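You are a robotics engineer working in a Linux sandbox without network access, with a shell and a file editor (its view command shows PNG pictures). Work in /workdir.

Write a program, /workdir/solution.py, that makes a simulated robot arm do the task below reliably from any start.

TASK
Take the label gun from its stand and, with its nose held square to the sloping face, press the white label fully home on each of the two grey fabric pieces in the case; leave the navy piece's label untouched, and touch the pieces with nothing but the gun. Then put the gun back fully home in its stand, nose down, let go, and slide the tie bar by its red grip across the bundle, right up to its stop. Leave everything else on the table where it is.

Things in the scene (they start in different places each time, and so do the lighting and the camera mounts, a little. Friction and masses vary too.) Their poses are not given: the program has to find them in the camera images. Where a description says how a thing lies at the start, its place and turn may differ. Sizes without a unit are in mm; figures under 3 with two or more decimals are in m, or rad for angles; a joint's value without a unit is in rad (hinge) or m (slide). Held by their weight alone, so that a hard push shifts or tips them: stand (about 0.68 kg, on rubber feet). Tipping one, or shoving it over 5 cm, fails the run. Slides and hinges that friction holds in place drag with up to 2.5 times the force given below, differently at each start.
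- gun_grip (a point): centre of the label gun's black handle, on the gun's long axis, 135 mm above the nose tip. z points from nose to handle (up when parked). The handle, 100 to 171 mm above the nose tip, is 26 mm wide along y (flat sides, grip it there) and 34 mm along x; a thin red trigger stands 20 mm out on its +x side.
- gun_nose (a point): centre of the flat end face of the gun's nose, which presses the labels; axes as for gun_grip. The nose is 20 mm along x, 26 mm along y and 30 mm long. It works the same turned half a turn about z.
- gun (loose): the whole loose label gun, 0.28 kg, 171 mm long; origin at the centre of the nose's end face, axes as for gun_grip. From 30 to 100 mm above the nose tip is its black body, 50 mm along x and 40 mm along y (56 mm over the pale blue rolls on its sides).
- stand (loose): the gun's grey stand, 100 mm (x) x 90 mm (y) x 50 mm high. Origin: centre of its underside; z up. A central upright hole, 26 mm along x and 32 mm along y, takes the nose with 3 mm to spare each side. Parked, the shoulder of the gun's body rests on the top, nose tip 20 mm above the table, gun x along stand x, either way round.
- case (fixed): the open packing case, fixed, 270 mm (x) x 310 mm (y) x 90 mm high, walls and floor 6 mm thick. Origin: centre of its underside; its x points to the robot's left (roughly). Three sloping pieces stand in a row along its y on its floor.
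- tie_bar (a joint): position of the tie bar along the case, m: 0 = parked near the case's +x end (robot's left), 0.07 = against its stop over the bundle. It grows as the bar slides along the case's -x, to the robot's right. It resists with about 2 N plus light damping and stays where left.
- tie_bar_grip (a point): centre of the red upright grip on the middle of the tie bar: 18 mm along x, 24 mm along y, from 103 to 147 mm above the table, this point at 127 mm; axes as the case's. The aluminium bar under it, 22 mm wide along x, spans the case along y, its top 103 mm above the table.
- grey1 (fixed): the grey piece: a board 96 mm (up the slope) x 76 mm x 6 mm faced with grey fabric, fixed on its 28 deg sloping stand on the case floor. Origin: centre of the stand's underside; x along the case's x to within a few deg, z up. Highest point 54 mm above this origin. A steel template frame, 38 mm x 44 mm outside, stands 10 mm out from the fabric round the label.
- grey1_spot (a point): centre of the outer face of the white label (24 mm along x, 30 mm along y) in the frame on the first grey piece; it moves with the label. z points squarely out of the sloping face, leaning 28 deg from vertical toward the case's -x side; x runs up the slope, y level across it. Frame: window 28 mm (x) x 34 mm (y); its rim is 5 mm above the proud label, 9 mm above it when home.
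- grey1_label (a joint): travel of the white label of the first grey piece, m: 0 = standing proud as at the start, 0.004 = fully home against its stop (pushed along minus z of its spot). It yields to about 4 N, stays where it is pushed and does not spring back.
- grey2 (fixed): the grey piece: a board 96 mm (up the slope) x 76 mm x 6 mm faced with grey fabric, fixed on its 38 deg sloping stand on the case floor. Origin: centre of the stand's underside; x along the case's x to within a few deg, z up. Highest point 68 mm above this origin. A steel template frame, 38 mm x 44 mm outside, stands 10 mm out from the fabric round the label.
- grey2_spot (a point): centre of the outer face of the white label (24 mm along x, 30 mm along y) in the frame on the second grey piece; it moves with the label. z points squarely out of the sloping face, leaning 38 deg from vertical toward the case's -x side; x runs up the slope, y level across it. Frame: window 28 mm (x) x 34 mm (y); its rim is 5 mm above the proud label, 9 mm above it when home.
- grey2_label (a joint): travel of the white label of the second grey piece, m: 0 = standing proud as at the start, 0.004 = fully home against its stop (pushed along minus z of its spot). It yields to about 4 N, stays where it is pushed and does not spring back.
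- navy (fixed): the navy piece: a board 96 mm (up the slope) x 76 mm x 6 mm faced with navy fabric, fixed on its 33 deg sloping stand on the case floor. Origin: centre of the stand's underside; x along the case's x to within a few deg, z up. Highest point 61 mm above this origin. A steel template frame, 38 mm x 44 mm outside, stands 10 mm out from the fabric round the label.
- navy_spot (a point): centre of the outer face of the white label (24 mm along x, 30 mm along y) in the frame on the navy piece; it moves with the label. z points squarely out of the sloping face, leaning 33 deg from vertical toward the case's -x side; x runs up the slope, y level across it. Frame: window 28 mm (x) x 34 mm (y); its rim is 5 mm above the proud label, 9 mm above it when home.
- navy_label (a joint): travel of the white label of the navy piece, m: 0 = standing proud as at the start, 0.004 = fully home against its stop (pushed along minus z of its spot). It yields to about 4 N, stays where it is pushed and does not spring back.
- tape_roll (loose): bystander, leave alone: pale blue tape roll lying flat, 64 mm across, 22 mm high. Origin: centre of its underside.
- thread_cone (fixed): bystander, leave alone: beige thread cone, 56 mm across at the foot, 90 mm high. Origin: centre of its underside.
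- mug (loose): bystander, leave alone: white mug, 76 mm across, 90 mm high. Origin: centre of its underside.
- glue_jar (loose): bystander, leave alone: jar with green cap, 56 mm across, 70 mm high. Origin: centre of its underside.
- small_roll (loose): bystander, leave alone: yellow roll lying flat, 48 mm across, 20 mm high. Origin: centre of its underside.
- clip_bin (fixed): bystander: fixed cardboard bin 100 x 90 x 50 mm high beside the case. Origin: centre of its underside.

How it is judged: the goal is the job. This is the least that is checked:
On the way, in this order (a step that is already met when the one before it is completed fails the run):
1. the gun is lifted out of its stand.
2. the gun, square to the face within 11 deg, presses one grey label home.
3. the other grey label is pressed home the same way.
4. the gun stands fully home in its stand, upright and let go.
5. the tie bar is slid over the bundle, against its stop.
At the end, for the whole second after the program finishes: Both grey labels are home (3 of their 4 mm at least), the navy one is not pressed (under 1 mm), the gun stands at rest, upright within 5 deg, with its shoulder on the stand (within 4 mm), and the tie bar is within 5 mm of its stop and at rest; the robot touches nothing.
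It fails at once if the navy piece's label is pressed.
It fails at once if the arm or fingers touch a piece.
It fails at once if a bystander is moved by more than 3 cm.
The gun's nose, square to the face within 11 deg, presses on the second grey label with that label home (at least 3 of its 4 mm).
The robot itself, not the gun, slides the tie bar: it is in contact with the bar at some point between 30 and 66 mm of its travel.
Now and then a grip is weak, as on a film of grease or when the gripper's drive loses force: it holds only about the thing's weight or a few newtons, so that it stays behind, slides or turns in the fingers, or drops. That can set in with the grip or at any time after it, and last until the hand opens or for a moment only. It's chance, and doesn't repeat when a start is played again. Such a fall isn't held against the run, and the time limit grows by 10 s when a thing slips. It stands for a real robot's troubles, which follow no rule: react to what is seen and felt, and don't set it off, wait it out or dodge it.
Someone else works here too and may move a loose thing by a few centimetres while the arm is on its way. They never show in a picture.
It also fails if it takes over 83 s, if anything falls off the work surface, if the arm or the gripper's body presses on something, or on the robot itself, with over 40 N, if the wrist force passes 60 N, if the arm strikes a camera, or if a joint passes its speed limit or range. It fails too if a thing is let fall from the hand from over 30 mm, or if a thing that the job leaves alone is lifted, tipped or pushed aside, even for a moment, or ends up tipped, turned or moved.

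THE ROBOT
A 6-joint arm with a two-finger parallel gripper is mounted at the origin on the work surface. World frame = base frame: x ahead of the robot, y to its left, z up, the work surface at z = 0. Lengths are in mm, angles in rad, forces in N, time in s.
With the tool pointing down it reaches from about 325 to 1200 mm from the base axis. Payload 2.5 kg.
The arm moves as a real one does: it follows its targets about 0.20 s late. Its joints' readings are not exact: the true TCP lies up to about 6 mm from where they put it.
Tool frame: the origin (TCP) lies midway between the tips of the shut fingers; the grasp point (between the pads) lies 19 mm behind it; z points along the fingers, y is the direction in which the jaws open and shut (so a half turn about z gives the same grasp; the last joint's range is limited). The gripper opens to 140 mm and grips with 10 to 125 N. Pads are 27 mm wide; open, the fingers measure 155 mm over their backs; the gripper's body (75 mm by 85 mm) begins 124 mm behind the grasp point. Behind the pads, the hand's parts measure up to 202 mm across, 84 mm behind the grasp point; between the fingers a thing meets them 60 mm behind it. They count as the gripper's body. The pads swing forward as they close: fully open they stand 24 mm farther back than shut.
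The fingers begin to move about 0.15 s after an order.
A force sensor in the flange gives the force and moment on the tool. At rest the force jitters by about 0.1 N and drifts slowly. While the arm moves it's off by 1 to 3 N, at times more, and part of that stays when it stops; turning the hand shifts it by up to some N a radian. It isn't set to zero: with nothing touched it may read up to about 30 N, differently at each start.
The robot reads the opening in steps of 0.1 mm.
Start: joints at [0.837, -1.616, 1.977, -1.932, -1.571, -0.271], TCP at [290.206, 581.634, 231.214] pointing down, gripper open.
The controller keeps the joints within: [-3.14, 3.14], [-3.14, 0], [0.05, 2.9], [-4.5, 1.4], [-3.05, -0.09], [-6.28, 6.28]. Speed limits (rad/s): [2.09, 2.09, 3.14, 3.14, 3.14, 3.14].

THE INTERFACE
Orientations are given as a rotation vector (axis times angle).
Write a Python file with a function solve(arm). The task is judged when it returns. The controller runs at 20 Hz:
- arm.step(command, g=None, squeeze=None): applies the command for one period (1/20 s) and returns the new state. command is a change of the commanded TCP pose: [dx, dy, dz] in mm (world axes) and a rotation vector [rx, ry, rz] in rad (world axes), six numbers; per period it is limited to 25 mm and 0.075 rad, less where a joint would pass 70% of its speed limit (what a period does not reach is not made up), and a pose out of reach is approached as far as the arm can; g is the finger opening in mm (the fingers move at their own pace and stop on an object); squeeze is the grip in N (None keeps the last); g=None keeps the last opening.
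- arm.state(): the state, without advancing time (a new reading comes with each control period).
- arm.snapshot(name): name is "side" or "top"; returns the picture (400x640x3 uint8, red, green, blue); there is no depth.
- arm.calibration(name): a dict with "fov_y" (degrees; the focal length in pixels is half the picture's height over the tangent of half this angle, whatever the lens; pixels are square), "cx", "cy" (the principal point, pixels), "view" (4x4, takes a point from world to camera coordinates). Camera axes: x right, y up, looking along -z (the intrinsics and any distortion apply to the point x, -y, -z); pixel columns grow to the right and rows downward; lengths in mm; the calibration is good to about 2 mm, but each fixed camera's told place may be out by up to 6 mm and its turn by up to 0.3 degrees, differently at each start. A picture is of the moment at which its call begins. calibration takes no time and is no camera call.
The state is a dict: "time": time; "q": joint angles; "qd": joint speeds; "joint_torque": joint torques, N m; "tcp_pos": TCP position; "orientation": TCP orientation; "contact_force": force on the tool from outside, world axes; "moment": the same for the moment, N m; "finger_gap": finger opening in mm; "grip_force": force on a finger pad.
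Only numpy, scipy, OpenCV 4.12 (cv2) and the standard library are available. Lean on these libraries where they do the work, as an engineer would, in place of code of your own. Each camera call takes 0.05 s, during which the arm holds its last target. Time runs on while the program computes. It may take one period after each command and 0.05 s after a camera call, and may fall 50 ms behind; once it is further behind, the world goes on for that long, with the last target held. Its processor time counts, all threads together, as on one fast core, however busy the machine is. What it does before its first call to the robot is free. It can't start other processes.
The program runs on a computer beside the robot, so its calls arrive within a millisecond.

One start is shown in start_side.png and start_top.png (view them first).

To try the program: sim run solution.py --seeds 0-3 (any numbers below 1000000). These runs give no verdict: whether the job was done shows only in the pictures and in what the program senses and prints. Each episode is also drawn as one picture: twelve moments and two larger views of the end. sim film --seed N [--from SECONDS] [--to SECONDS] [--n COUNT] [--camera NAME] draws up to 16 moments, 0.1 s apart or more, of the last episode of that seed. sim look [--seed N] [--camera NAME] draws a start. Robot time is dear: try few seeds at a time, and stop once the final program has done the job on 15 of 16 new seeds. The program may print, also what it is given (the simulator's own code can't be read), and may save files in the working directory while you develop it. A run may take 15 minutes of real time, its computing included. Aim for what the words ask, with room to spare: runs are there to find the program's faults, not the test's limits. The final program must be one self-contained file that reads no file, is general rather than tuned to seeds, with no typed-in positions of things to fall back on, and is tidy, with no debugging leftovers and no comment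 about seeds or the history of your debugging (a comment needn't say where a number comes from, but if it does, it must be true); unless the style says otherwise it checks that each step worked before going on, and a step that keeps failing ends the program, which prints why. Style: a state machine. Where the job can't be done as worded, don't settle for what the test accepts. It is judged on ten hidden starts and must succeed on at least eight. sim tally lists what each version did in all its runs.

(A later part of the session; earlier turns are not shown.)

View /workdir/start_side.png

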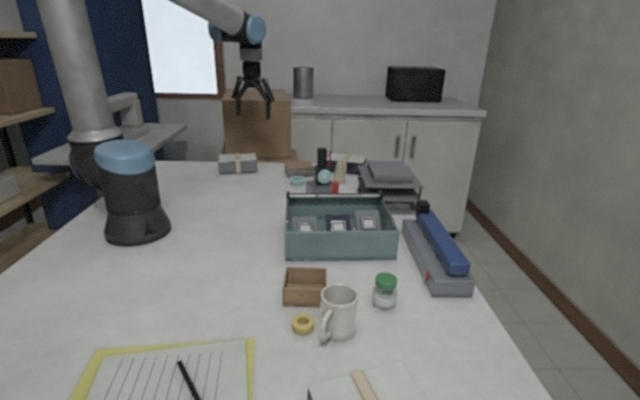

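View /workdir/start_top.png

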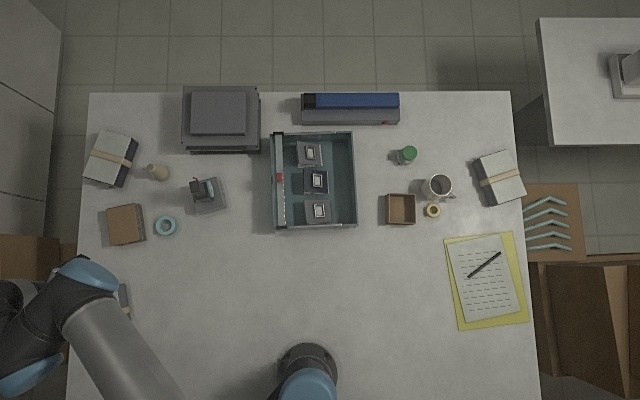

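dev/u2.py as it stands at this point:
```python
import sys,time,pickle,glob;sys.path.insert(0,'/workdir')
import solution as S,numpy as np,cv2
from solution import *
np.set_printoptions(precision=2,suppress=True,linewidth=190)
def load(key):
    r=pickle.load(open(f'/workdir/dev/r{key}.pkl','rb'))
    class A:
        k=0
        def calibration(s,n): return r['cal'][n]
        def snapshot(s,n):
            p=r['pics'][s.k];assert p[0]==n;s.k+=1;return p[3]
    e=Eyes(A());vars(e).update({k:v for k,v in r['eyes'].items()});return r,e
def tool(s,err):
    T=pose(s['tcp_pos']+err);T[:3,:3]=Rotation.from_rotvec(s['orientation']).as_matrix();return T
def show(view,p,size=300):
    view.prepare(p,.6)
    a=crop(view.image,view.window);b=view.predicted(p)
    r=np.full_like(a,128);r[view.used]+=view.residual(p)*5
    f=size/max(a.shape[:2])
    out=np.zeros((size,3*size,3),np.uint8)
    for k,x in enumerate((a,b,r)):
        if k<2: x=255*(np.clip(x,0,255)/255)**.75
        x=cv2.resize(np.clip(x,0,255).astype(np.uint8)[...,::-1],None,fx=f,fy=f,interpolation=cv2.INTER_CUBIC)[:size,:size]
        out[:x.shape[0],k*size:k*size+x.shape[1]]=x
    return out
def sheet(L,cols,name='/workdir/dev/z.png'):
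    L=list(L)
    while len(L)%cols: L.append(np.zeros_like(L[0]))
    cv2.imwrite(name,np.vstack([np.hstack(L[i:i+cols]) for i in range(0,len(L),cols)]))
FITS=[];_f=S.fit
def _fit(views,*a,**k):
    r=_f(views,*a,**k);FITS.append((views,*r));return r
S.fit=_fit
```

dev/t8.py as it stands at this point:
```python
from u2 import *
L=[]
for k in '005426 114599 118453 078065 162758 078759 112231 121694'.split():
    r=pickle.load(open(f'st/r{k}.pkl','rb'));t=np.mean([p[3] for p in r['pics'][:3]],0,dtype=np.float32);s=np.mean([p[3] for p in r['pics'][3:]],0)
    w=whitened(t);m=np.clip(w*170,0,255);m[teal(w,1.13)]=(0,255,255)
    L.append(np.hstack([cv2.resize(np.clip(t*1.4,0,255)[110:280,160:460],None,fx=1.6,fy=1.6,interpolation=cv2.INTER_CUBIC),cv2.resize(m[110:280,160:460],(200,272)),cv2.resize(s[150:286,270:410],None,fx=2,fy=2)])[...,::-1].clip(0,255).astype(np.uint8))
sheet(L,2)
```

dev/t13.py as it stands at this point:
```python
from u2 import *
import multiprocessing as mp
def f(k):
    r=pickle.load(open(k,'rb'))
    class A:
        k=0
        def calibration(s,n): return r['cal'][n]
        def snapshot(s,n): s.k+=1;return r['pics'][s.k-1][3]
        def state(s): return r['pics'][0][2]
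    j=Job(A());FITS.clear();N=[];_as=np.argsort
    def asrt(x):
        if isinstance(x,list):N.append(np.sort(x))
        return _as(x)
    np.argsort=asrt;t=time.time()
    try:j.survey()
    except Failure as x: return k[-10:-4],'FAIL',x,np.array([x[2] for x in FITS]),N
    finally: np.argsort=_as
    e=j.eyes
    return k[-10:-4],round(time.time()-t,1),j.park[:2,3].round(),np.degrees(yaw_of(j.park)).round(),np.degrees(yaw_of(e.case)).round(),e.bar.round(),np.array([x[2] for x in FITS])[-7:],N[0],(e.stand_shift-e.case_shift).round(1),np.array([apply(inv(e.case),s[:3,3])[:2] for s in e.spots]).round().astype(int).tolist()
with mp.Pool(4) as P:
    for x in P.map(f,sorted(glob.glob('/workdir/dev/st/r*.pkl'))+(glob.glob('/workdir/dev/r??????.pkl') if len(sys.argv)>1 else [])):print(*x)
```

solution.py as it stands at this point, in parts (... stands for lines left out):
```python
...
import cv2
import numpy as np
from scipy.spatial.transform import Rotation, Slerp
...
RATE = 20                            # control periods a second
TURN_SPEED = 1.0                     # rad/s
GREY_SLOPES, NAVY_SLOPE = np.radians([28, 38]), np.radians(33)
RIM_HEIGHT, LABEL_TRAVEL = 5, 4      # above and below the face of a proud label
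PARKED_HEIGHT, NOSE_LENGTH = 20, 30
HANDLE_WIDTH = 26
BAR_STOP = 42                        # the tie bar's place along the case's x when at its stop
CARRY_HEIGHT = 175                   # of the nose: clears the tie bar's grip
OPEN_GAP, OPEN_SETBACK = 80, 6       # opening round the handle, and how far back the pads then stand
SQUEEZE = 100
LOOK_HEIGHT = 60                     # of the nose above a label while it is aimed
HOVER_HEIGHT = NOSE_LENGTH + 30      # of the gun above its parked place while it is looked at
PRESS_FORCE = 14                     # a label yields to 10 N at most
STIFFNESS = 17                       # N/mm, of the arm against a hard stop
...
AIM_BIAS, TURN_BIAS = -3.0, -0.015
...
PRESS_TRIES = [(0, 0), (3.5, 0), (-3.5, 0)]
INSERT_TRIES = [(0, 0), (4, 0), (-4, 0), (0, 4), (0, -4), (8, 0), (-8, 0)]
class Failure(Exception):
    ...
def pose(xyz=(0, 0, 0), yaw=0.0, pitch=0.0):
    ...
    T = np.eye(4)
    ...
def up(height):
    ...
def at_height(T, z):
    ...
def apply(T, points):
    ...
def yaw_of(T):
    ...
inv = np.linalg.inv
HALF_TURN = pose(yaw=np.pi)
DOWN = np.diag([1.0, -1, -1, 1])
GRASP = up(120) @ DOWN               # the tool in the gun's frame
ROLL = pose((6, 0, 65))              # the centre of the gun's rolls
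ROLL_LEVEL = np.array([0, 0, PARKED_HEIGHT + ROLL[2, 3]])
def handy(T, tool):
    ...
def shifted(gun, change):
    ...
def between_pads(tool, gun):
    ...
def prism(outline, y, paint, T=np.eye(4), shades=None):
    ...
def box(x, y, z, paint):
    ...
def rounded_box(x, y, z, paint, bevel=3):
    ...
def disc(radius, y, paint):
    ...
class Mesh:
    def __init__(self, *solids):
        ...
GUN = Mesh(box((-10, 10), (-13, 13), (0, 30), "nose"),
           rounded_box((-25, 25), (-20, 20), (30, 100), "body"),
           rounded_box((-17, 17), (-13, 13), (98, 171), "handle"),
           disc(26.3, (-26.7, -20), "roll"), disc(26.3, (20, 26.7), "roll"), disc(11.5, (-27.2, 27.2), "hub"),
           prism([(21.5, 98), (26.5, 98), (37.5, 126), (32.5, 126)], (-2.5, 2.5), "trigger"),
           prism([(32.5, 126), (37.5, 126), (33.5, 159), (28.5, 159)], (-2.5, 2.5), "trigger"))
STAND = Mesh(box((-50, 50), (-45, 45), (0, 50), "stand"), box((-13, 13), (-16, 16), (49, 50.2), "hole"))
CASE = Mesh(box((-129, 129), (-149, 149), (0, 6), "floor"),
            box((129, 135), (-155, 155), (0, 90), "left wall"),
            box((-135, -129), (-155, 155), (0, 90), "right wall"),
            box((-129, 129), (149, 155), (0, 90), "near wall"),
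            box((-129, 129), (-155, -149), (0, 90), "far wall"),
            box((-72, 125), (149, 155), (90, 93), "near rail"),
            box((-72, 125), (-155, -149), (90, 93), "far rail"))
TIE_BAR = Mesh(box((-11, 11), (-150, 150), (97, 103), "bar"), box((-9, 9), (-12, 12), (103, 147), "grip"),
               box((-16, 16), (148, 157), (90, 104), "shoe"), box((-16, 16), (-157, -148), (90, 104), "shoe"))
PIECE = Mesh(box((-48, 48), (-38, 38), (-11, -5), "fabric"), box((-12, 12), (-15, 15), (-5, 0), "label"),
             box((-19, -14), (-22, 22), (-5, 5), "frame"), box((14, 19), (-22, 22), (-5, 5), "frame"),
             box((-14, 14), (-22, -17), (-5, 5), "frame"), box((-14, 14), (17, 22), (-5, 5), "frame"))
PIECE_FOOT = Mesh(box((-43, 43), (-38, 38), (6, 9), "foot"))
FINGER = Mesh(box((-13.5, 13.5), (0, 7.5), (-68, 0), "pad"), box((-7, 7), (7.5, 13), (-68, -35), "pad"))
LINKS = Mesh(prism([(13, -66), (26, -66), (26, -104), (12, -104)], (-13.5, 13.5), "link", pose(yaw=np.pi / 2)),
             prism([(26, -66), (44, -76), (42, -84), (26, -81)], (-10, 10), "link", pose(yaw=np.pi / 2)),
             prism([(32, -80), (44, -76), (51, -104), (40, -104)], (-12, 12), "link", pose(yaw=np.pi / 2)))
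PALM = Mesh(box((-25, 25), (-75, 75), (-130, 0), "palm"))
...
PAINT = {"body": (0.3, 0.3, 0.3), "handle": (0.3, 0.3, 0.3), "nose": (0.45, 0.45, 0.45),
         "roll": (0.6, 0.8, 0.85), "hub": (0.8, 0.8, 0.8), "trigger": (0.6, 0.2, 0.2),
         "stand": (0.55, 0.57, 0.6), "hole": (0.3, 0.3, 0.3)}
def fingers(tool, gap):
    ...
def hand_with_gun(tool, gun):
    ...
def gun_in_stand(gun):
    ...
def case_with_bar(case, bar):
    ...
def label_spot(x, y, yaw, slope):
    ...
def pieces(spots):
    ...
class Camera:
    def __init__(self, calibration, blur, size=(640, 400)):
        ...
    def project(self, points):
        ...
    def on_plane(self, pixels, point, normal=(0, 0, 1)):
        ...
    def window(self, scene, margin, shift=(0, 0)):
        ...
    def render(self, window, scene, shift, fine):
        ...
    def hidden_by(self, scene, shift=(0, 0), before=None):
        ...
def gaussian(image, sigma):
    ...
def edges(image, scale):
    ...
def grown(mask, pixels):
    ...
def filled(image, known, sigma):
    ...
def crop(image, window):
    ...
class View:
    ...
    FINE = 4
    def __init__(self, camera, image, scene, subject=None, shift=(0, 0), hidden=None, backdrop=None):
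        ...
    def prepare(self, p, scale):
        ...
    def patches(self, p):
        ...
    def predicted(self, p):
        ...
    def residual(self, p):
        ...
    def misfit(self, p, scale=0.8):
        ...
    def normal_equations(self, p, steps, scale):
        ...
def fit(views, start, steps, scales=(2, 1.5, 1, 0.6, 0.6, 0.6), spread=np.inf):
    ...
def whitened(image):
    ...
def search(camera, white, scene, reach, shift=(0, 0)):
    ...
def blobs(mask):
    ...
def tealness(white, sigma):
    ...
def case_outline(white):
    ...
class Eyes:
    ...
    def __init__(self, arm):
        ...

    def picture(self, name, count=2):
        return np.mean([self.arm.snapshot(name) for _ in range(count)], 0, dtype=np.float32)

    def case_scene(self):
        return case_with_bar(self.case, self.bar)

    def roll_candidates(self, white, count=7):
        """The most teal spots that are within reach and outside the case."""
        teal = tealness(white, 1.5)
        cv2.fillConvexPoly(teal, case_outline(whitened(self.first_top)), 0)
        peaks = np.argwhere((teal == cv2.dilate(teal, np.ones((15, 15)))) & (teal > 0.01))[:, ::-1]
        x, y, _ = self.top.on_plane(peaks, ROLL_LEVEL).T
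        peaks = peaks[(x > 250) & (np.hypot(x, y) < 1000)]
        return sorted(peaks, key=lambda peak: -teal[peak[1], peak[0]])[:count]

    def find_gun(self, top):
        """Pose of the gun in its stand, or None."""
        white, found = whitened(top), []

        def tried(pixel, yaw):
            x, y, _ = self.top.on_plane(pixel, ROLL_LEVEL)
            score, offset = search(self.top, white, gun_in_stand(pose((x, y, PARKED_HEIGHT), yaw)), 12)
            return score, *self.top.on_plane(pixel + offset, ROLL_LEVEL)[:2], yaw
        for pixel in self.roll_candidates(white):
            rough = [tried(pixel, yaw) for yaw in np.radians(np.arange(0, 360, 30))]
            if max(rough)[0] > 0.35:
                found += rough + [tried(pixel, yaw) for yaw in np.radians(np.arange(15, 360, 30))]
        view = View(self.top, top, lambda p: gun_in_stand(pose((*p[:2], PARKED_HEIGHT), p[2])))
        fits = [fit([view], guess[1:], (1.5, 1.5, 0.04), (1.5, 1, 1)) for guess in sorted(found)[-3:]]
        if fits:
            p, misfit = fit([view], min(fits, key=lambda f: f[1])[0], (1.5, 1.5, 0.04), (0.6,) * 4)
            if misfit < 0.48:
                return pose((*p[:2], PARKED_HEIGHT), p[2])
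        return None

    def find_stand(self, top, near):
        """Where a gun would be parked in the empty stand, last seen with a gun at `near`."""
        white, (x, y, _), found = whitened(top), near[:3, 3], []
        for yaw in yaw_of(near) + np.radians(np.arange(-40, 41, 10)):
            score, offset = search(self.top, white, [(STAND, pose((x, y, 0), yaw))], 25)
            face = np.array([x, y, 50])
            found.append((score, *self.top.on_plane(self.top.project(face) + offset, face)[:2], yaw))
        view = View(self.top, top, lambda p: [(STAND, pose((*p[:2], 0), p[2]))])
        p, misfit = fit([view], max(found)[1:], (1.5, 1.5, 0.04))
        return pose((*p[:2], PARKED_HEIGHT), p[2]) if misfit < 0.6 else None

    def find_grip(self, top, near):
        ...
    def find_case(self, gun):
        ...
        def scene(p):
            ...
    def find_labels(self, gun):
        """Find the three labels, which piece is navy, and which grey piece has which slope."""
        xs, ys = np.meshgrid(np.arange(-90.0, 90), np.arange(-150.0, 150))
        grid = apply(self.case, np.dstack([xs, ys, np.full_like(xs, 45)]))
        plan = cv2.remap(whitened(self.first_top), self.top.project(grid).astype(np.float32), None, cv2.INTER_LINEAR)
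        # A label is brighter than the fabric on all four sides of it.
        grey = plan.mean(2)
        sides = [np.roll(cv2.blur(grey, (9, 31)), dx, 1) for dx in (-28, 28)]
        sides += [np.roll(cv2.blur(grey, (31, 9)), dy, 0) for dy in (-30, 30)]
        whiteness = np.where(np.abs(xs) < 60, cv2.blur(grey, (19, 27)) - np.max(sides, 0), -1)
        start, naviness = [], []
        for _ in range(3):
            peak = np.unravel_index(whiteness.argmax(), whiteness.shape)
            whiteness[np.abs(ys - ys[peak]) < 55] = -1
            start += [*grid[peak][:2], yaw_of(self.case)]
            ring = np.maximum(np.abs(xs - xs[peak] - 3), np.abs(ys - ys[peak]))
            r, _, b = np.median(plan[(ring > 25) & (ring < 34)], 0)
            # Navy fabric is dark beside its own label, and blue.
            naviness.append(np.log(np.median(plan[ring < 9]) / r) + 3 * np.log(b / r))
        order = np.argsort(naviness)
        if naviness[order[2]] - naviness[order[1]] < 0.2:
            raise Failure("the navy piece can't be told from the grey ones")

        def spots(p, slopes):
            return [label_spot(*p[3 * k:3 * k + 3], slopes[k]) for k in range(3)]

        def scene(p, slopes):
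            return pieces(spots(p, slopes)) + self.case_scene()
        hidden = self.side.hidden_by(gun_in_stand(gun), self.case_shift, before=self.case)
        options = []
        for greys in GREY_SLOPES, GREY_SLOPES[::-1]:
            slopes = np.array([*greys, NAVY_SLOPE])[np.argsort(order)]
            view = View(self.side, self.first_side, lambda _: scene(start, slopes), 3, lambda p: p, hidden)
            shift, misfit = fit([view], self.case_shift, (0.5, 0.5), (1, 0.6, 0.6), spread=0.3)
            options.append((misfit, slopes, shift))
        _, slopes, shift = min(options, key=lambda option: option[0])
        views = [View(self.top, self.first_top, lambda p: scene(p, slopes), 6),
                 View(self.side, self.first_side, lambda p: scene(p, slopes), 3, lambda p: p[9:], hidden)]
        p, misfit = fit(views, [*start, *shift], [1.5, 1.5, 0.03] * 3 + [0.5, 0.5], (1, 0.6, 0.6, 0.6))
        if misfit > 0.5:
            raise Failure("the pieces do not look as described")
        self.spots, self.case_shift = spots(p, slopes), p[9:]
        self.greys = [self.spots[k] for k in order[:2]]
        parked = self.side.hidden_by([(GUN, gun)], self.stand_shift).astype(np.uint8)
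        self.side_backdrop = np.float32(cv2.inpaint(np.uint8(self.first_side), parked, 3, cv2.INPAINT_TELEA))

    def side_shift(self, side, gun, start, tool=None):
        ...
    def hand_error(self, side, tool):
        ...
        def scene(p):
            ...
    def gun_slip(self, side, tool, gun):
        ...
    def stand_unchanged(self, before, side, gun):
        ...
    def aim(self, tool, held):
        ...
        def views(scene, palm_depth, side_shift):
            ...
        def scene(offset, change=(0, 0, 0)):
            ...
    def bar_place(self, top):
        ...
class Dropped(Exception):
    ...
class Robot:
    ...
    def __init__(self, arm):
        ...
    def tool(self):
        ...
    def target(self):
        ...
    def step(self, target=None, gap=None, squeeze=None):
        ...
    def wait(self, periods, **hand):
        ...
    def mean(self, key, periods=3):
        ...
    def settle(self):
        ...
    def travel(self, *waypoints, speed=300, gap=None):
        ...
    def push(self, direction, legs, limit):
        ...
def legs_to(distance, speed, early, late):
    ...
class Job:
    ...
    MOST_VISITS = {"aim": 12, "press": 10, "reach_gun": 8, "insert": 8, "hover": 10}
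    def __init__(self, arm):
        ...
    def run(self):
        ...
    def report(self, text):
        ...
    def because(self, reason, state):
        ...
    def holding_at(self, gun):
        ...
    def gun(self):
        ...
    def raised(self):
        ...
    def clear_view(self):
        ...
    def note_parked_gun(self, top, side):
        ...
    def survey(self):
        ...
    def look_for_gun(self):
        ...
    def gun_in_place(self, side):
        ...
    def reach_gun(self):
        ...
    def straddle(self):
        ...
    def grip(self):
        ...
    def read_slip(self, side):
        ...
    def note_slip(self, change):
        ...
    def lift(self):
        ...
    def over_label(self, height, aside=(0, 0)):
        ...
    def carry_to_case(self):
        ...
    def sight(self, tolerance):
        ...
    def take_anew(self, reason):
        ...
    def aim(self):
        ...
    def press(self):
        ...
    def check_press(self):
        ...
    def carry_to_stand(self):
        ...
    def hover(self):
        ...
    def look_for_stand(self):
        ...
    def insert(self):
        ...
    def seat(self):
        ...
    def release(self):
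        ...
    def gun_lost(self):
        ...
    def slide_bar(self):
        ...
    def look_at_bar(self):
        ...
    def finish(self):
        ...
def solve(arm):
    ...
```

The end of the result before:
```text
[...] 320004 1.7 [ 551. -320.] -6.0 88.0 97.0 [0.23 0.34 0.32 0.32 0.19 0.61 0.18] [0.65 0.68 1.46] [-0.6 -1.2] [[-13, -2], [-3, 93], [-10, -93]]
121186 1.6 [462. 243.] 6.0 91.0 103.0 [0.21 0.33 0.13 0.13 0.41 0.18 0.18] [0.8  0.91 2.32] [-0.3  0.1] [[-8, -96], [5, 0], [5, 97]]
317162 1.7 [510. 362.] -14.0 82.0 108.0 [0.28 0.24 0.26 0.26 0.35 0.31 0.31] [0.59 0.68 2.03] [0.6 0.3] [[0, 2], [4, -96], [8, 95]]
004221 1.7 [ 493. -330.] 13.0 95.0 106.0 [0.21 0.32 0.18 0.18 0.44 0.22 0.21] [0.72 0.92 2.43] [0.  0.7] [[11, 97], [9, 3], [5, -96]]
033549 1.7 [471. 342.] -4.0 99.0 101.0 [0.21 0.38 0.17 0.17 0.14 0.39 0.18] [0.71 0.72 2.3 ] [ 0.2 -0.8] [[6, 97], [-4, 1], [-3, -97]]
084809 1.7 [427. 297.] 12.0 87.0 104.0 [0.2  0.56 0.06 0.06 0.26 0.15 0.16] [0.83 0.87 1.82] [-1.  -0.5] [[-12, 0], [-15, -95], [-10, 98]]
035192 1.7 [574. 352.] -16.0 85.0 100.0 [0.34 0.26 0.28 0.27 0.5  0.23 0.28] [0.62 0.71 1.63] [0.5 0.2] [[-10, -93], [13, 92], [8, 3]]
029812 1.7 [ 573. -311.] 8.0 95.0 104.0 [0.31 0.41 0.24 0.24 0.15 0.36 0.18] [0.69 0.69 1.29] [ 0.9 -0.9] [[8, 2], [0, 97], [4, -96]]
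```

```bash
cd /workdir/dev; cat > t8.py <<'E'
from u2 import *
def job(k):
    r=pickle.load(open(k,'rb'))
    class A:
        k=0
        def calibration(s,n): return r['cal'][n]
        def snapshot(s,n): s.k+=1;return r['pics'][s.k-1][3]
        def state(s): return r['pics'][0][2]
    return Job(A())
L=[]
for k in '005426 078065 116064 277205'.split():
    e=job(f'st/r{k}.pkl').eyes;w=whitened(e.first_top);c=e.roll_candidates(w,30);im=np.clip(tealness(w,1.5)*1200+60,0,255).astype(np.uint8)[...,None].repeat(3,2)
    cv2.polylines(im,[case_outline(w)],True,(0,255,0))
    for i,p in enumerate(c):cv2.putText(im,str(i),p.tolist(),0,.3,(0,0,255))
    L.append(cv2.resize(im[90:290,20:620],(900,300)))
for k in '078759 112231 121694'.split():
    j=job(f'st/r{k}.pkl');j.survey();v,p,m=FITS[-1];L+=[show(x,p) for x in v]
sheet(L,2)
E
python3 t8.py
```

View /workdir/dev/z.png

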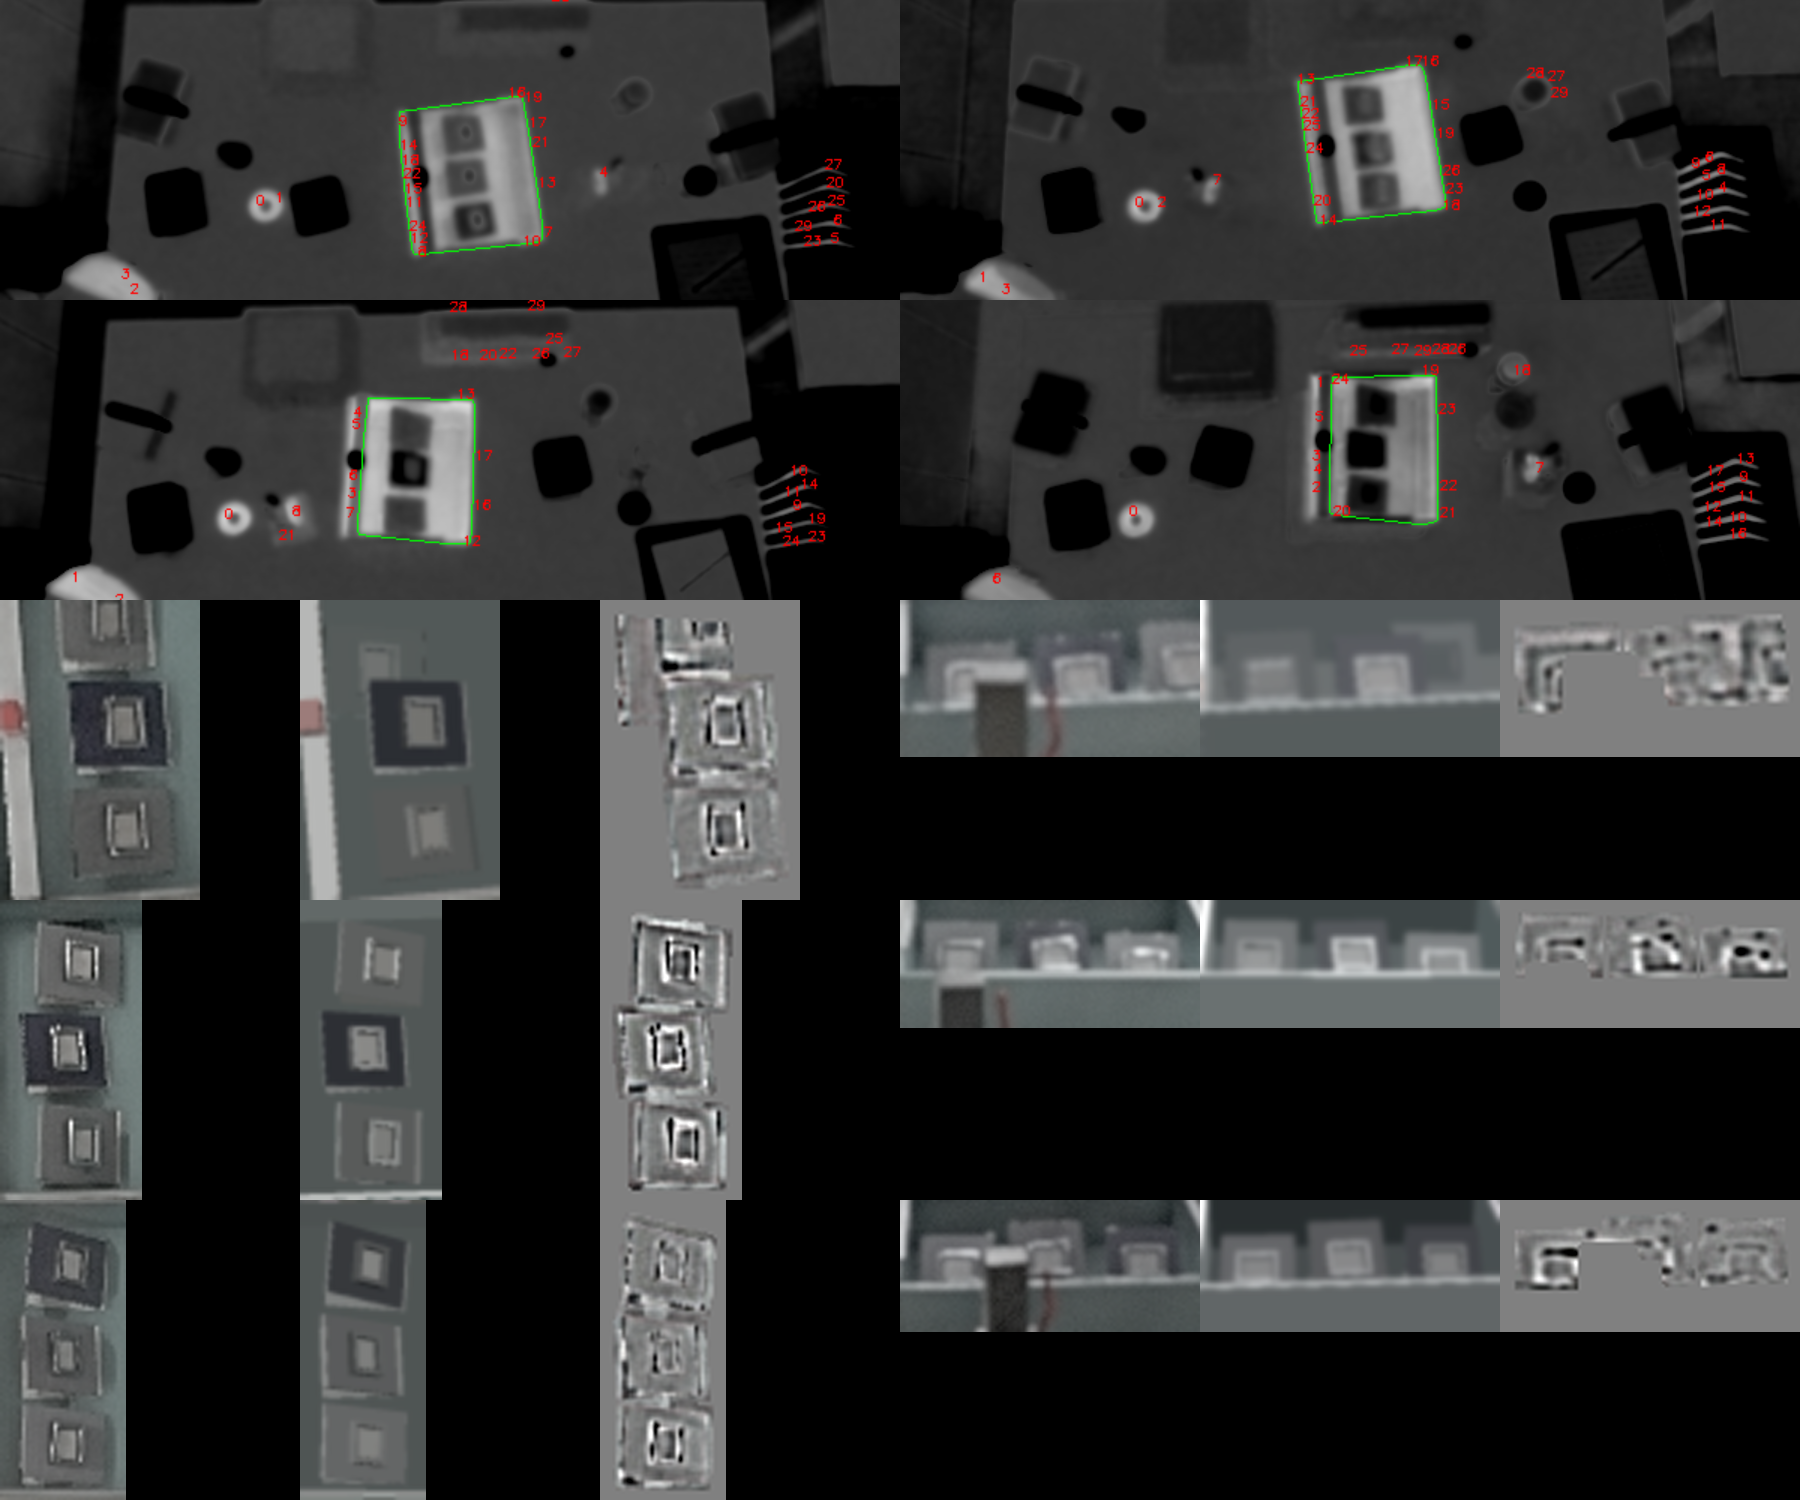

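```bash
cd /workdir; python3 - <<'E'
s=open('solution.py').read()
def rep(a,b):
    global s
    assert s.count(a)==1,(s.count(a),a);s=s.replace(a,b)
def between(a,b,new):
    global s
    i=s.index(a);j=s.index(b,i);s=s[:i]+new+s[j:]
between("    def roll_candidates","    def find_gun",'''    def roll_candidates(self, white, count=10):
        """The most teal spots that are within reach and clear of the case."""
        teal = tealness(white, 1.5)
        x, y, _ = self.top.on_plane(np.indices(teal.shape).T[..., ::-1], ROLL_LEVEL).T
        teal[(x < 250) | (np.hypot(x, y) > 1000)] = -1
        outline = case_outline(whitened(self.first_top))
        cv2.fillConvexPoly(teal, outline, -1)
        cv2.polylines(teal, [outline], True, -1, 24)
        peaks = []
        for _ in range(count):
            peaks.append(np.array(cv2.minMaxLoc(teal)[3]))
            cv2.circle(teal, peaks[-1].tolist(), 14, -1, -1)
        return peaks

''')
rep("white, found = whitened(top), []\n\n        def tried","white = whitened(top)\n\n        def tried")
between("        for pixel in self.roll_candidates(white):","        view = View(self.top, top, lambda p: gun_in_stand",'''        rough = [([tried(pixel, yaw) for yaw in np.radians(np.arange(0, 360, 30))], pixel)
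                 for pixel in self.roll_candidates(white)]
        guesses = []
        for found, pixel in sorted(rough, key=lambda item: max(item[0]))[-2:]:
            guesses += sorted(found + [tried(pixel, yaw) for yaw in np.radians(np.arange(15, 360, 30))])[-3:]
''')
between("        fits = [fit([view], guess[1:], (1.5, 1.5, 0.04), (1.5, 1, 1))","    def find_stand",'''        fits = [fit([view], guess[1:], (1.5, 1.5, 0.04), (1.5, 1, 1)) for guess in guesses]
        p, misfit = fit([view], min(fits, key=lambda f: f[1])[0], (1.5, 1.5, 0.04), (0.6,) * 4)
        return pose((*p[:2], PARKED_HEIGHT), p[2]) if misfit < 0.5 else None

''')
rep("np.abs(ys - ys[peak]) < 55]","np.abs(ys - ys[peak]) < 76]")
rep('''        p, misfit = fit(views, [*start, *shift], [1.5, 1.5, 0.03] * 3 + [0.5, 0.5], (1, 0.6, 0.6, 0.6))
        if misfit > 0.5:
''','''        p, _ = fit(views, [*start, *shift], [1.5, 1.5, 0.03] * 3 + [0.5, 0.5], (1, 0.6, 0.6, 0.6))
        each = [View(self.top, self.first_top, lambda _: pieces([spot]) + self.case_scene(), 2).misfit(p)
                for spot in spots(p, slopes)]
        if max(each) > 0.65:
''')
open('solution.py','w').write(s)
t=open('dev/t13.py').read()
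t=t.replace("    np.argsort=asrt;","    EACH=[];_m=View.misfit\n    def mf(s,p,scale=.8):\n        r=_m(s,p,scale)\n        if s.subject==2:EACH.append(r)\n        return r\n    View.misfit=mf;np.argsort=asrt;").replace("finally: np.argsort=_as","finally: np.argsort=_as;View.misfit=_m").replace("[-7:],N[0]","[-7:],np.array(EACH),N[0]")
open('dev/t13.py','w').write(t)
E
cd dev; OMP_NUM_THREADS=1 python3 t13.py all
```

```text
005426 1.9 [ 517. -351.] 12.0 97.0 103.0 [0.34 0.47 0.29 0.29 0.31 0.2  0.24] [0.26 0.27 0.36] [0.71 0.77 1.31] [-0.5 -0.9] [[-3, 95], [2, -1], [-2, -96]]
015545 1.8 [ 523. -368.] 14.0 90.0 99.0 [0.25 0.52 0.17 0.17 0.17 0.45 0.14] [0.13 0.15 0.14] [0.82 0.83 1.76] [-0.4  0.8] [[10, 93], [11, -91], [-3, 4]]
017255 1.9 [490. 332.] 16.0 97.0 96.0 [0.22 0.38 0.19 0.19 0.46 0.18 0.18] [0.18 0.2  0.25] [0.86 0.9  2.36] [-1.1 -0.2] [[-10, 97], [-8, -91], [2, 0]]
029983 1.9 [ 494. -364.] -13.0 86.0 97.0 [0.22 0.45 0.28 0.28 0.19 0.41 0.21] [0.19 0.25 0.36] [0.96 1.07 2.52] [ 2.3 -0.6] [[-7, 94], [-3, 3], [-15, -92]]
034715 2.0 [ 486. -337.] 2.0 98.0 94.0 [0.2  0.49 0.29 0.28 0.26 0.16 0.22] [0.25 0.26 0.33] [0.99 1.24 2.37] [ 0.7 -1.3] [[-7, 2], [-6, 99], [-14, -97]]
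038695 1.8 [ 554. -326.] -1.0 91.0 96.0 [0.17 0.44 0.17 0.16 0.14 0.4  0.18] [0.16 0.31 0.27] [0.85 0.89 2.24] [0.9 0.8] [[11, 97], [-8, -95], [6, -1]]
051832 1.9 [ 469. -398.] 14.0 97.0 106.0 [0.16 0.38 0.26 0.26 0.46 0.21 0.23] [0.18 0.41 0.34] [0.81 0.94 2.37] [ 0. -1.] [[0, 98], [-8, -91], [6, -1]]
062260 2.0 [ 538. -384.] 12.0 97.0 96.0 [0.23 0.51 0.3  0.29 0.15 0.5  0.18] [0.24 0.16 0.25] [0.82 0.87 1.64] [ 0.5 -0.5] [[-5, 3], [5, 97], [0, -93]]
062841 1.8 [ 454. -316.] -11.0 91.0 96.0 [0.29 0.51 0.22 0.22 0.39 0.22 0.25] [0.3  0.25 0.35] [0.88 0.92 1.5 ] [0.  0.1] [[9, -94], [-8, 96], [5, 0]]
067471 1.8 [437. 276.] 10.0 88.0 94.0 [0.21 0.38 0.13 0.13 0.44 0.24 0.21] [0.21 0.21 0.19] [0.89 1.03 1.76] [ 0.1 -0.4] [[-6, -1], [-8, 94], [7, -96]]
071133 1.9 [513. 318.] -10.0 82.0 98.0 [0.22 0.46 0.13 0.13 0.3  0.17 0.2 ] [0.26 0.34 0.19] [0.73 0.74 1.4 ] [ 0.9 -0.9] [[-3, -98], [-5, 1], [-4, 97]]
078065 2.0 [492. 291.] -16.0 97.0 94.0 [0.29 0.26 0.25 0.26 0.3  0.15 0.24] [0.26 0.34 0.43] [0.65 0.66 1.42] [ 0.6 -0.4] [[-8, 4], [-8, 97], [-1, -98]]
078607 1.9 [500. 326.] 8.0 86.0 98.0 [0.23 0.3  0.23 0.22 0.18 0.43 0.21] [0.15 0.39 0.25] [0.89 0.96 1.64] [-1.   0.4] [[-5, 95], [-12, -93], [-2, -2]]
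078759 1.8 [ 485. -293.] -4.0 96.0 94.0 [0.17 0.22 0.17 0.17 0.3  0.18 0.23] [0.2  0.52 0.38] [0.66 0.92 2.37] [1.3 0.3] [[4, 0], [10, 94], [9, -93]]
080636 1.9 [ 473. -341.] 4.0 92.0 109.0 [0.19 0.37 0.23 0.23 0.58 0.25 0.24] [0.22 0.18 0.36] [0.62 0.7  2.18] [-0.4 -0.4] [[7, 97], [0, -92], [-6, 4]]
112231 1.8 [ 499. -319.] 9.0 93.0 98.0 [0.22 0.24 0.19 0.19 0.31 0.26 0.36] [0.35 0.63 0.53] [0.69 0.77 2.07] [0.7 0.3] [[9, -1], [-11, -93], [-3, 97]]
112844 2.0 [ 584. -298.] 9.0 97.0 92.0 [0.18 0.54 0.16 0.16 0.11 0.28 0.14] [0.15 0.14 0.31] [0.79 0.92 2.34] [-0.3 -0.7] [[9, -96], [-15, 95], [-2, 4]]
114599 1.8 [482. 309.] 7.0 85.0 90.0 [0.22 0.39 0.19 0.2  0.19 0.44 0.19] [0.21 0.2  0.17] [0.64 0.67 1.28] [-0.2 -0.3] [[-6, 95], [3, 2], [-11, -98]]
116064 1.8 [470. 300.] 15.0 86.0 105.0 [0.23 0.43 0.14 0.14 0.12 0.41 0.17] [0.22 0.2  0.27] [0.86 0.9  2.1 ] [-0.1 -0.1] [[-1, -2], [2, 97], [2, -93]]
118453 2.0 [503. 283.] -17.0 98.0 108.0 [0.22 0.36 0.26 0.26 0.34 0.13 0.14] [0.13 0.18 0.16] [0.6  0.63 1.13] [ 1.2 -0.7] [[5, 98], [-10, -94], [6, 2]]
121694 1.8 [ 562. -318.] 2.0 90.0 105.0 [0.21 0.29 0.17 0.43 0.27 0.36 0.31] [0.22 0.33 0.51] [0.64 0.78 1.66] [-0.3 -1. ] [[-2, -95], [4, 2], [0, 95]]
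160587 1.9 [525. 322.] 15.0 95.0 105.0 [0.21 0.52 0.09 0.09 0.11 0.22 0.15] [0.21 0.27 0.19] [0.84 0.87 1.93] [-0.6 -0.3] [[-2, 1], [-8, 96], [-9, -93]]
162758 1.8 [ 525. -361.] 11.0 90.0 92.0 [0.18 0.38 0.28 0.29 0.47 0.23 0.24] [0.3  0.34 0.19] [0.78 0.93 2.11] [-0.1 -0.6] [[1, 1], [-8, -92], [6, 98]]
182318 1.8 [ 438. -315.] 7.0 95.0 106.0 [0.17 0.4  0.1  0.1  0.23 0.38 0.19] [0.16 0.33 0.23] [0.79 0.82 1.45] [0.4 1.5] [[4, -94], [11, 1], [-6, 98]]
198921 1.9 [582. 319.] 9.0 85.0 103.0 [0.19 0.43 0.15 0.15 0.41 0.25 0.23] [0.2  0.32 0.31] [1.09 1.14 2.56] [ 0.3 -0.8] [[-9, 95], [4, -99], [3, -2]]
209421 1.9 [ 630. -290.] 14.0 90.0 107.0 [0.2  0.39 0.32 0.33 0.27 0.45 0.27] [0.3  0.41 0.34] [0.88 0.93 2.47] [-0.  -0.6] [[-6, -94], [-5, -1], [2, 98]]
221022 2.0 [486. 350.] 10.0 96.0 98.0 [0.24 0.42 0.14 0.14 0.37 0.09 0.13] [0.17 0.21 0.17] [0.96 0.98 1.72] [-0.2 -0.4] [[-8, 96], [-5, -1], [12, -97]]
223929 1.9 [617. 342.] 6.0 81.0 108.0 [0.18 0.37 0.14 0.12 0.45 0.21 0.24] [0.13 0.45 0.43] [0.72 0.78 1.6 ] [-0.4  0.3] [[-12, 98], [7, -92], [4, -2]]
225510 2.0 [ 454. -296.] -3.0 98.0 100.0 [0.27 0.46 0.19 0.19 0.21 0.1  0.13] [0.16 0.2  0.15] [0.97 1.04 1.71] [ 0.1 -0.1] [[5, 2], [-1, 99], [7, -95]]
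233826 1.9 [510. 317.] -17.0 82.0 102.0 [0.16 0.46 0.17 0.17 0.53 0.24 0.21] [0.16 0.25 0.25] [0.72 0.74 2.58] [-0.1 -0.9] [[-11, 97], [3, 1], [8, -93]]
238628 1.8 [535. 291.] 1.0 88.0 109.0 [0.26 0.33 0.21 0.21 0.41 0.23 0.25] [0.28 0.4  0.26] [0.93 1.03 2.34] [-1.   0.3] [[-4, 1], [0, -97], [-13, 94]]
248658 1.8 [ 520. -353.] 9.0 92.0 95.0 [0.23 0.55 0.21 0.2  0.17 0.34 0.19] [0.38 0.12 0.22] [0.7  0.72 2.  ] [ 1.7 -0.3] [[2, -94], [10, 96], [-9, -1]]
258753 2.0 [525. 329.] 2.0 98.0 108.0 [0.21 0.35 0.14 0.14 0.23 0.45 0.23] [0.19 0.21 0.33] [0.72 0.87 1.56] [ 0.1 -0.2] [[5, 94], [-1, 1], [-1, -97]]
277205 1.9 [ 543. -397.] -5.0 88.0 99.0 [0.35 0.53 0.17 0.16 0.42 0.14 0.21] [0.35 0.21 0.35] [0.85 0.93 1.86] [-1.3 -0.5] [[9, -1], [6, 97], [-11, -98]]
278128 1.8 [532. 307.] -2.0 90.0 102.0 [0.22 0.42 0.05 0.05 0.29 0.14 0.19] [0.22 0.2  0.3 ] [0.73 0.78 1.22] [-0.4 -0.5] [[-13, -2], [0, 96], [-6, -98]]
278303 1.9 [520. 326.] 1.0 96.0 96.0 [0.21 0.49 0.11 0.11 0.1  0.33 0.13] [0.22 0.22 0.15] [0.89 0.9  2.23] [-0.  -0.8] [[-1, 2], [3, -92], [-12, 96]]
294519 1.8 [ 509. -298.] -3.0 89.0 96.0 [0.16 0.26 0.16 0.16 0.51 0.25 0.27] [0.17 0.51 0.4 ] [0.95 1.   2.29] [1.1 1.4] [[-4, -93], [14, -1], [11, 96]]
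295292 1.9 [ 524. -314.] 4.0 90.0 107.0 [0.2  0.33 0.25 0.25 0.22 0.39 0.26] [0.29 0.19 0.48] [0.89 0.96 2.49] [-1.   0.4] [[7, 1], [-7, 97], [-4, -99]]
299521 1.9 [449. 271.] -4.0 84.0 111.0 [0.25 0.45 0.11 0.11 0.39 0.08 0.17] [0.39 0.29 0.2 ] [0.83 0.86 1.46] [ 1.  -0.7] [[-5, -94], [10, 0], [1, 93]]
307705 1.9 [598. 327.] 7.0 94.0 103.0 [0.35 0.32 0.22 0.21 0.2  0.4  0.27] [0.18 0.58 0.42] [0.81 0.87 1.48] [ 0.2 -0.8] [[5, 96], [-8, -3], [9, -98]]
330555 1.8 [573. 321.] 14.0 91.0 102.0 [0.15 0.47 0.12 0.12 0.12 0.45 0.16] [0.24 0.16 0.22] [0.73 0.76 2.1 ] [-0.3  0.1] [[-5, 1], [8, 97], [8, -97]]
383836 1.9 [521. 332.] 10.0 87.0 95.0 [0.16 0.45 0.04 0.04 0.37 0.12 0.16] [0.27 0.19 0.22] [0.74 0.75 1.38] [-1.2 -0.6] [[5, -95], [-11, 95], [2, 2]]
189519 2.1 [490. 341.] 9.0 80.0 99.0 [0.21 0.31 0.17 0.17 0.36 0.18 0.18] [0.14 0.25 0.22] [0.95 0.97 2.46] [-0.2 -0.3] [[-2, 99], [-8, 1], [2, -96]]
227628 1.9 [568. 343.] -12.0 84.0 96.0 [0.25 0.46 0.1  0.1  0.15 0.26 0.17] [0.26 0.2  0.24] [0.74 0.79 1.24] [ 0.  -1.1] [[10, 3], [10, -96], [9, 97]]
311821 1.9 [ 514. -316.] 7.0 97.0 93.0 [0.22 0.48 0.2  0.2  0.1  0.45 0.17] [0.33 0.28 0.21] [0.8  0.82 2.18] [-0.   0.4] [[3, -92], [8, 1], [-11, 94]]
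258551 2.0 [ 488. -325.] -3.0 83.0 94.0 [0.24 0.47 0.27 0.27 0.15 0.44 0.13] [0.14 0.15 0.12] [0.76 0.79 1.98] [ 0.1 -0.3] [[-5, 2], [1, 94], [-5, -92]]
037876 2.1 [ 450. -344.] -12.0 81.0 100.0 [0.23 0.53 0.34 0.34 0.16 0.41 0.17] [0.21 0.24 0.2 ] [0.9  0.94 2.6 ] [ 0.4 -0.4] [[-10, 2], [0, 94], [-3, -92]]
398434 2.0 [509. 375.] 10.0 83.0 106.0 [0.23 0.38 0.25 0.24 0.49 0.29 0.22] [0.19 0.18 0.19] [0.84 0.9  1.43] [-0.7 -0.1] [[-6, 94], [4, -96], [6, -1]]
449106 1.9 [ 564. -329.] -4.0 95.0 106.0 [0.23 0.46 0.2  0.2  0.11 0.34 0.13] [0.12 0.26 0.26] [0.87 0.88 2.36] [ 0.3 -0.3] [[-10, 95], [-10, 0], [-1, -93]]
050958 2.0 [ 500. -352.] -5.0 81.0 105.0 [0.35 0.41 0.21 0.21 0.12 0.31 0.19] [0.25 0.2  0.36] [0.7  0.7  1.42] [-0.8 -0. ] [[9, 1], [6, 95], [-8, -94]]
135558 1.9 [554. 316.] 12.0 85.0 99.0 [0.23 0.39 0.19 0.19 0.17 0.44 0.2 ] [0.25 0.45 0.25] [0.85 0.85 2.38] [-0.3 -0.1] [[4, -95], [-11, 1], [-3, 95]]
315930 1.9 [469. 322.] 17.0 95.0 106.0 [0.23 0.48 0.13 0.13 0.47 0.2  0.22] [0.31 0.17 0.28] [0.81 1.08 2.42] [-0.4 -0.1] [[8, 1], [7, 96], [-8, -97]]
023474 1.8 [542. 314.] 1.0 90.0 103.0 [0.29 0.35 0.17 0.16 0.42 0.19 0.25] [0.2  0.45 0.51] [0.77 0.87 2.4 ] [-0.3 -0.8] [[-8, 97], [0, -95], [2, 2]]
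083857 1.9 [563. 257.] -12.0 92.0 103.0 [0.28 0.33 0.23 0.23 0.5  0.28 0.27] [0.32 0.34 0.42] [0.58 0.7  2.3 ] [0.8 0.9] [[2, -94], [0, 93], [8, -1]]
095540 1.9 [ 486. -298.] -18.0 92.0 92.0 [0.26 0.27 0.31 0.31 0.35 0.23 0.29] [0.34 0.37 0.5 ] [0.76 0.86 1.49] [ 0.3 -0.5] [[3, -97], [0, 93], [-13, 2]]
320004 1.9 [ 551. -320.] -6.0 88.0 97.0 [0.23 0.34 0.32 0.32 0.19 0.61 0.18] [0.23 0.18 0.23] [0.65 0.68 1.46] [-0.6 -1.2] [[-13, -2], [-3, 93], [-10, -93]]
121186 1.9 [462. 243.] 6.0 91.0 103.0 [0.21 0.33 0.13 0.13 0.41 0.18 0.18] [0.14 0.29 0.21] [0.8  0.91 2.32] [-0.3  0.1] [[-8, -96], [5, 0], [5, 97]]
317162 2.0 [510. 362.] -14.0 82.0 108.0 [0.28 0.24 0.26 0.26 0.35 0.31 0.31] [0.23 0.41 0.51] [0.59 0.68 2.03] [0.6 0.3] [[0, 2], [4, -96], [8, 95]]
004221 2.0 [ 493. -330.] 13.0 95.0 106.0 [0.21 0.32 0.18 0.18 0.44 0.22 0.21] [0.18 0.22 0.29] [0.72 0.92 2.43] [0.  0.7] [[11, 97], [9, 3], [5, -96]]
033549 2.0 [471. 342.] -4.0 99.0 101.0 [0.21 0.38 0.17 0.17 0.14 0.39 0.18] [0.18 0.34 0.23] [0.71 0.72 2.3 ] [ 0.2 -0.8] [[6, 97], [-4, 1], [-3, -97]]
084809 1.9 [427. 297.] 12.0 87.0 104.0 [0.2  0.56 0.06 0.06 0.26 0.15 0.16] [0.14 0.16 0.26] [0.83 0.87 1.82] [-1.  -0.5] [[-12, 0], [-15, -95], [-10, 98]]
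035192 1.9 [574. 352.] -16.0 85.0 100.0 [0.34 0.26 0.28 0.27 0.5  0.23 0.28] [0.16 0.49 0.57] [0.62 0.71 1.63] [0.5 0.2] [[-10, -93], [13, 92], [8, 3]]
029812 1.9 [ 573. -311.] 8.0 95.0 104.0 [0.31 0.41 0.24 0.24 0.15 0.36 0.18] [0.23 0.18 0.24] [0.69 0.69 1.29] [ 0.9 -0.9] [[8, 2], [0, 97], [4, -96]]
```

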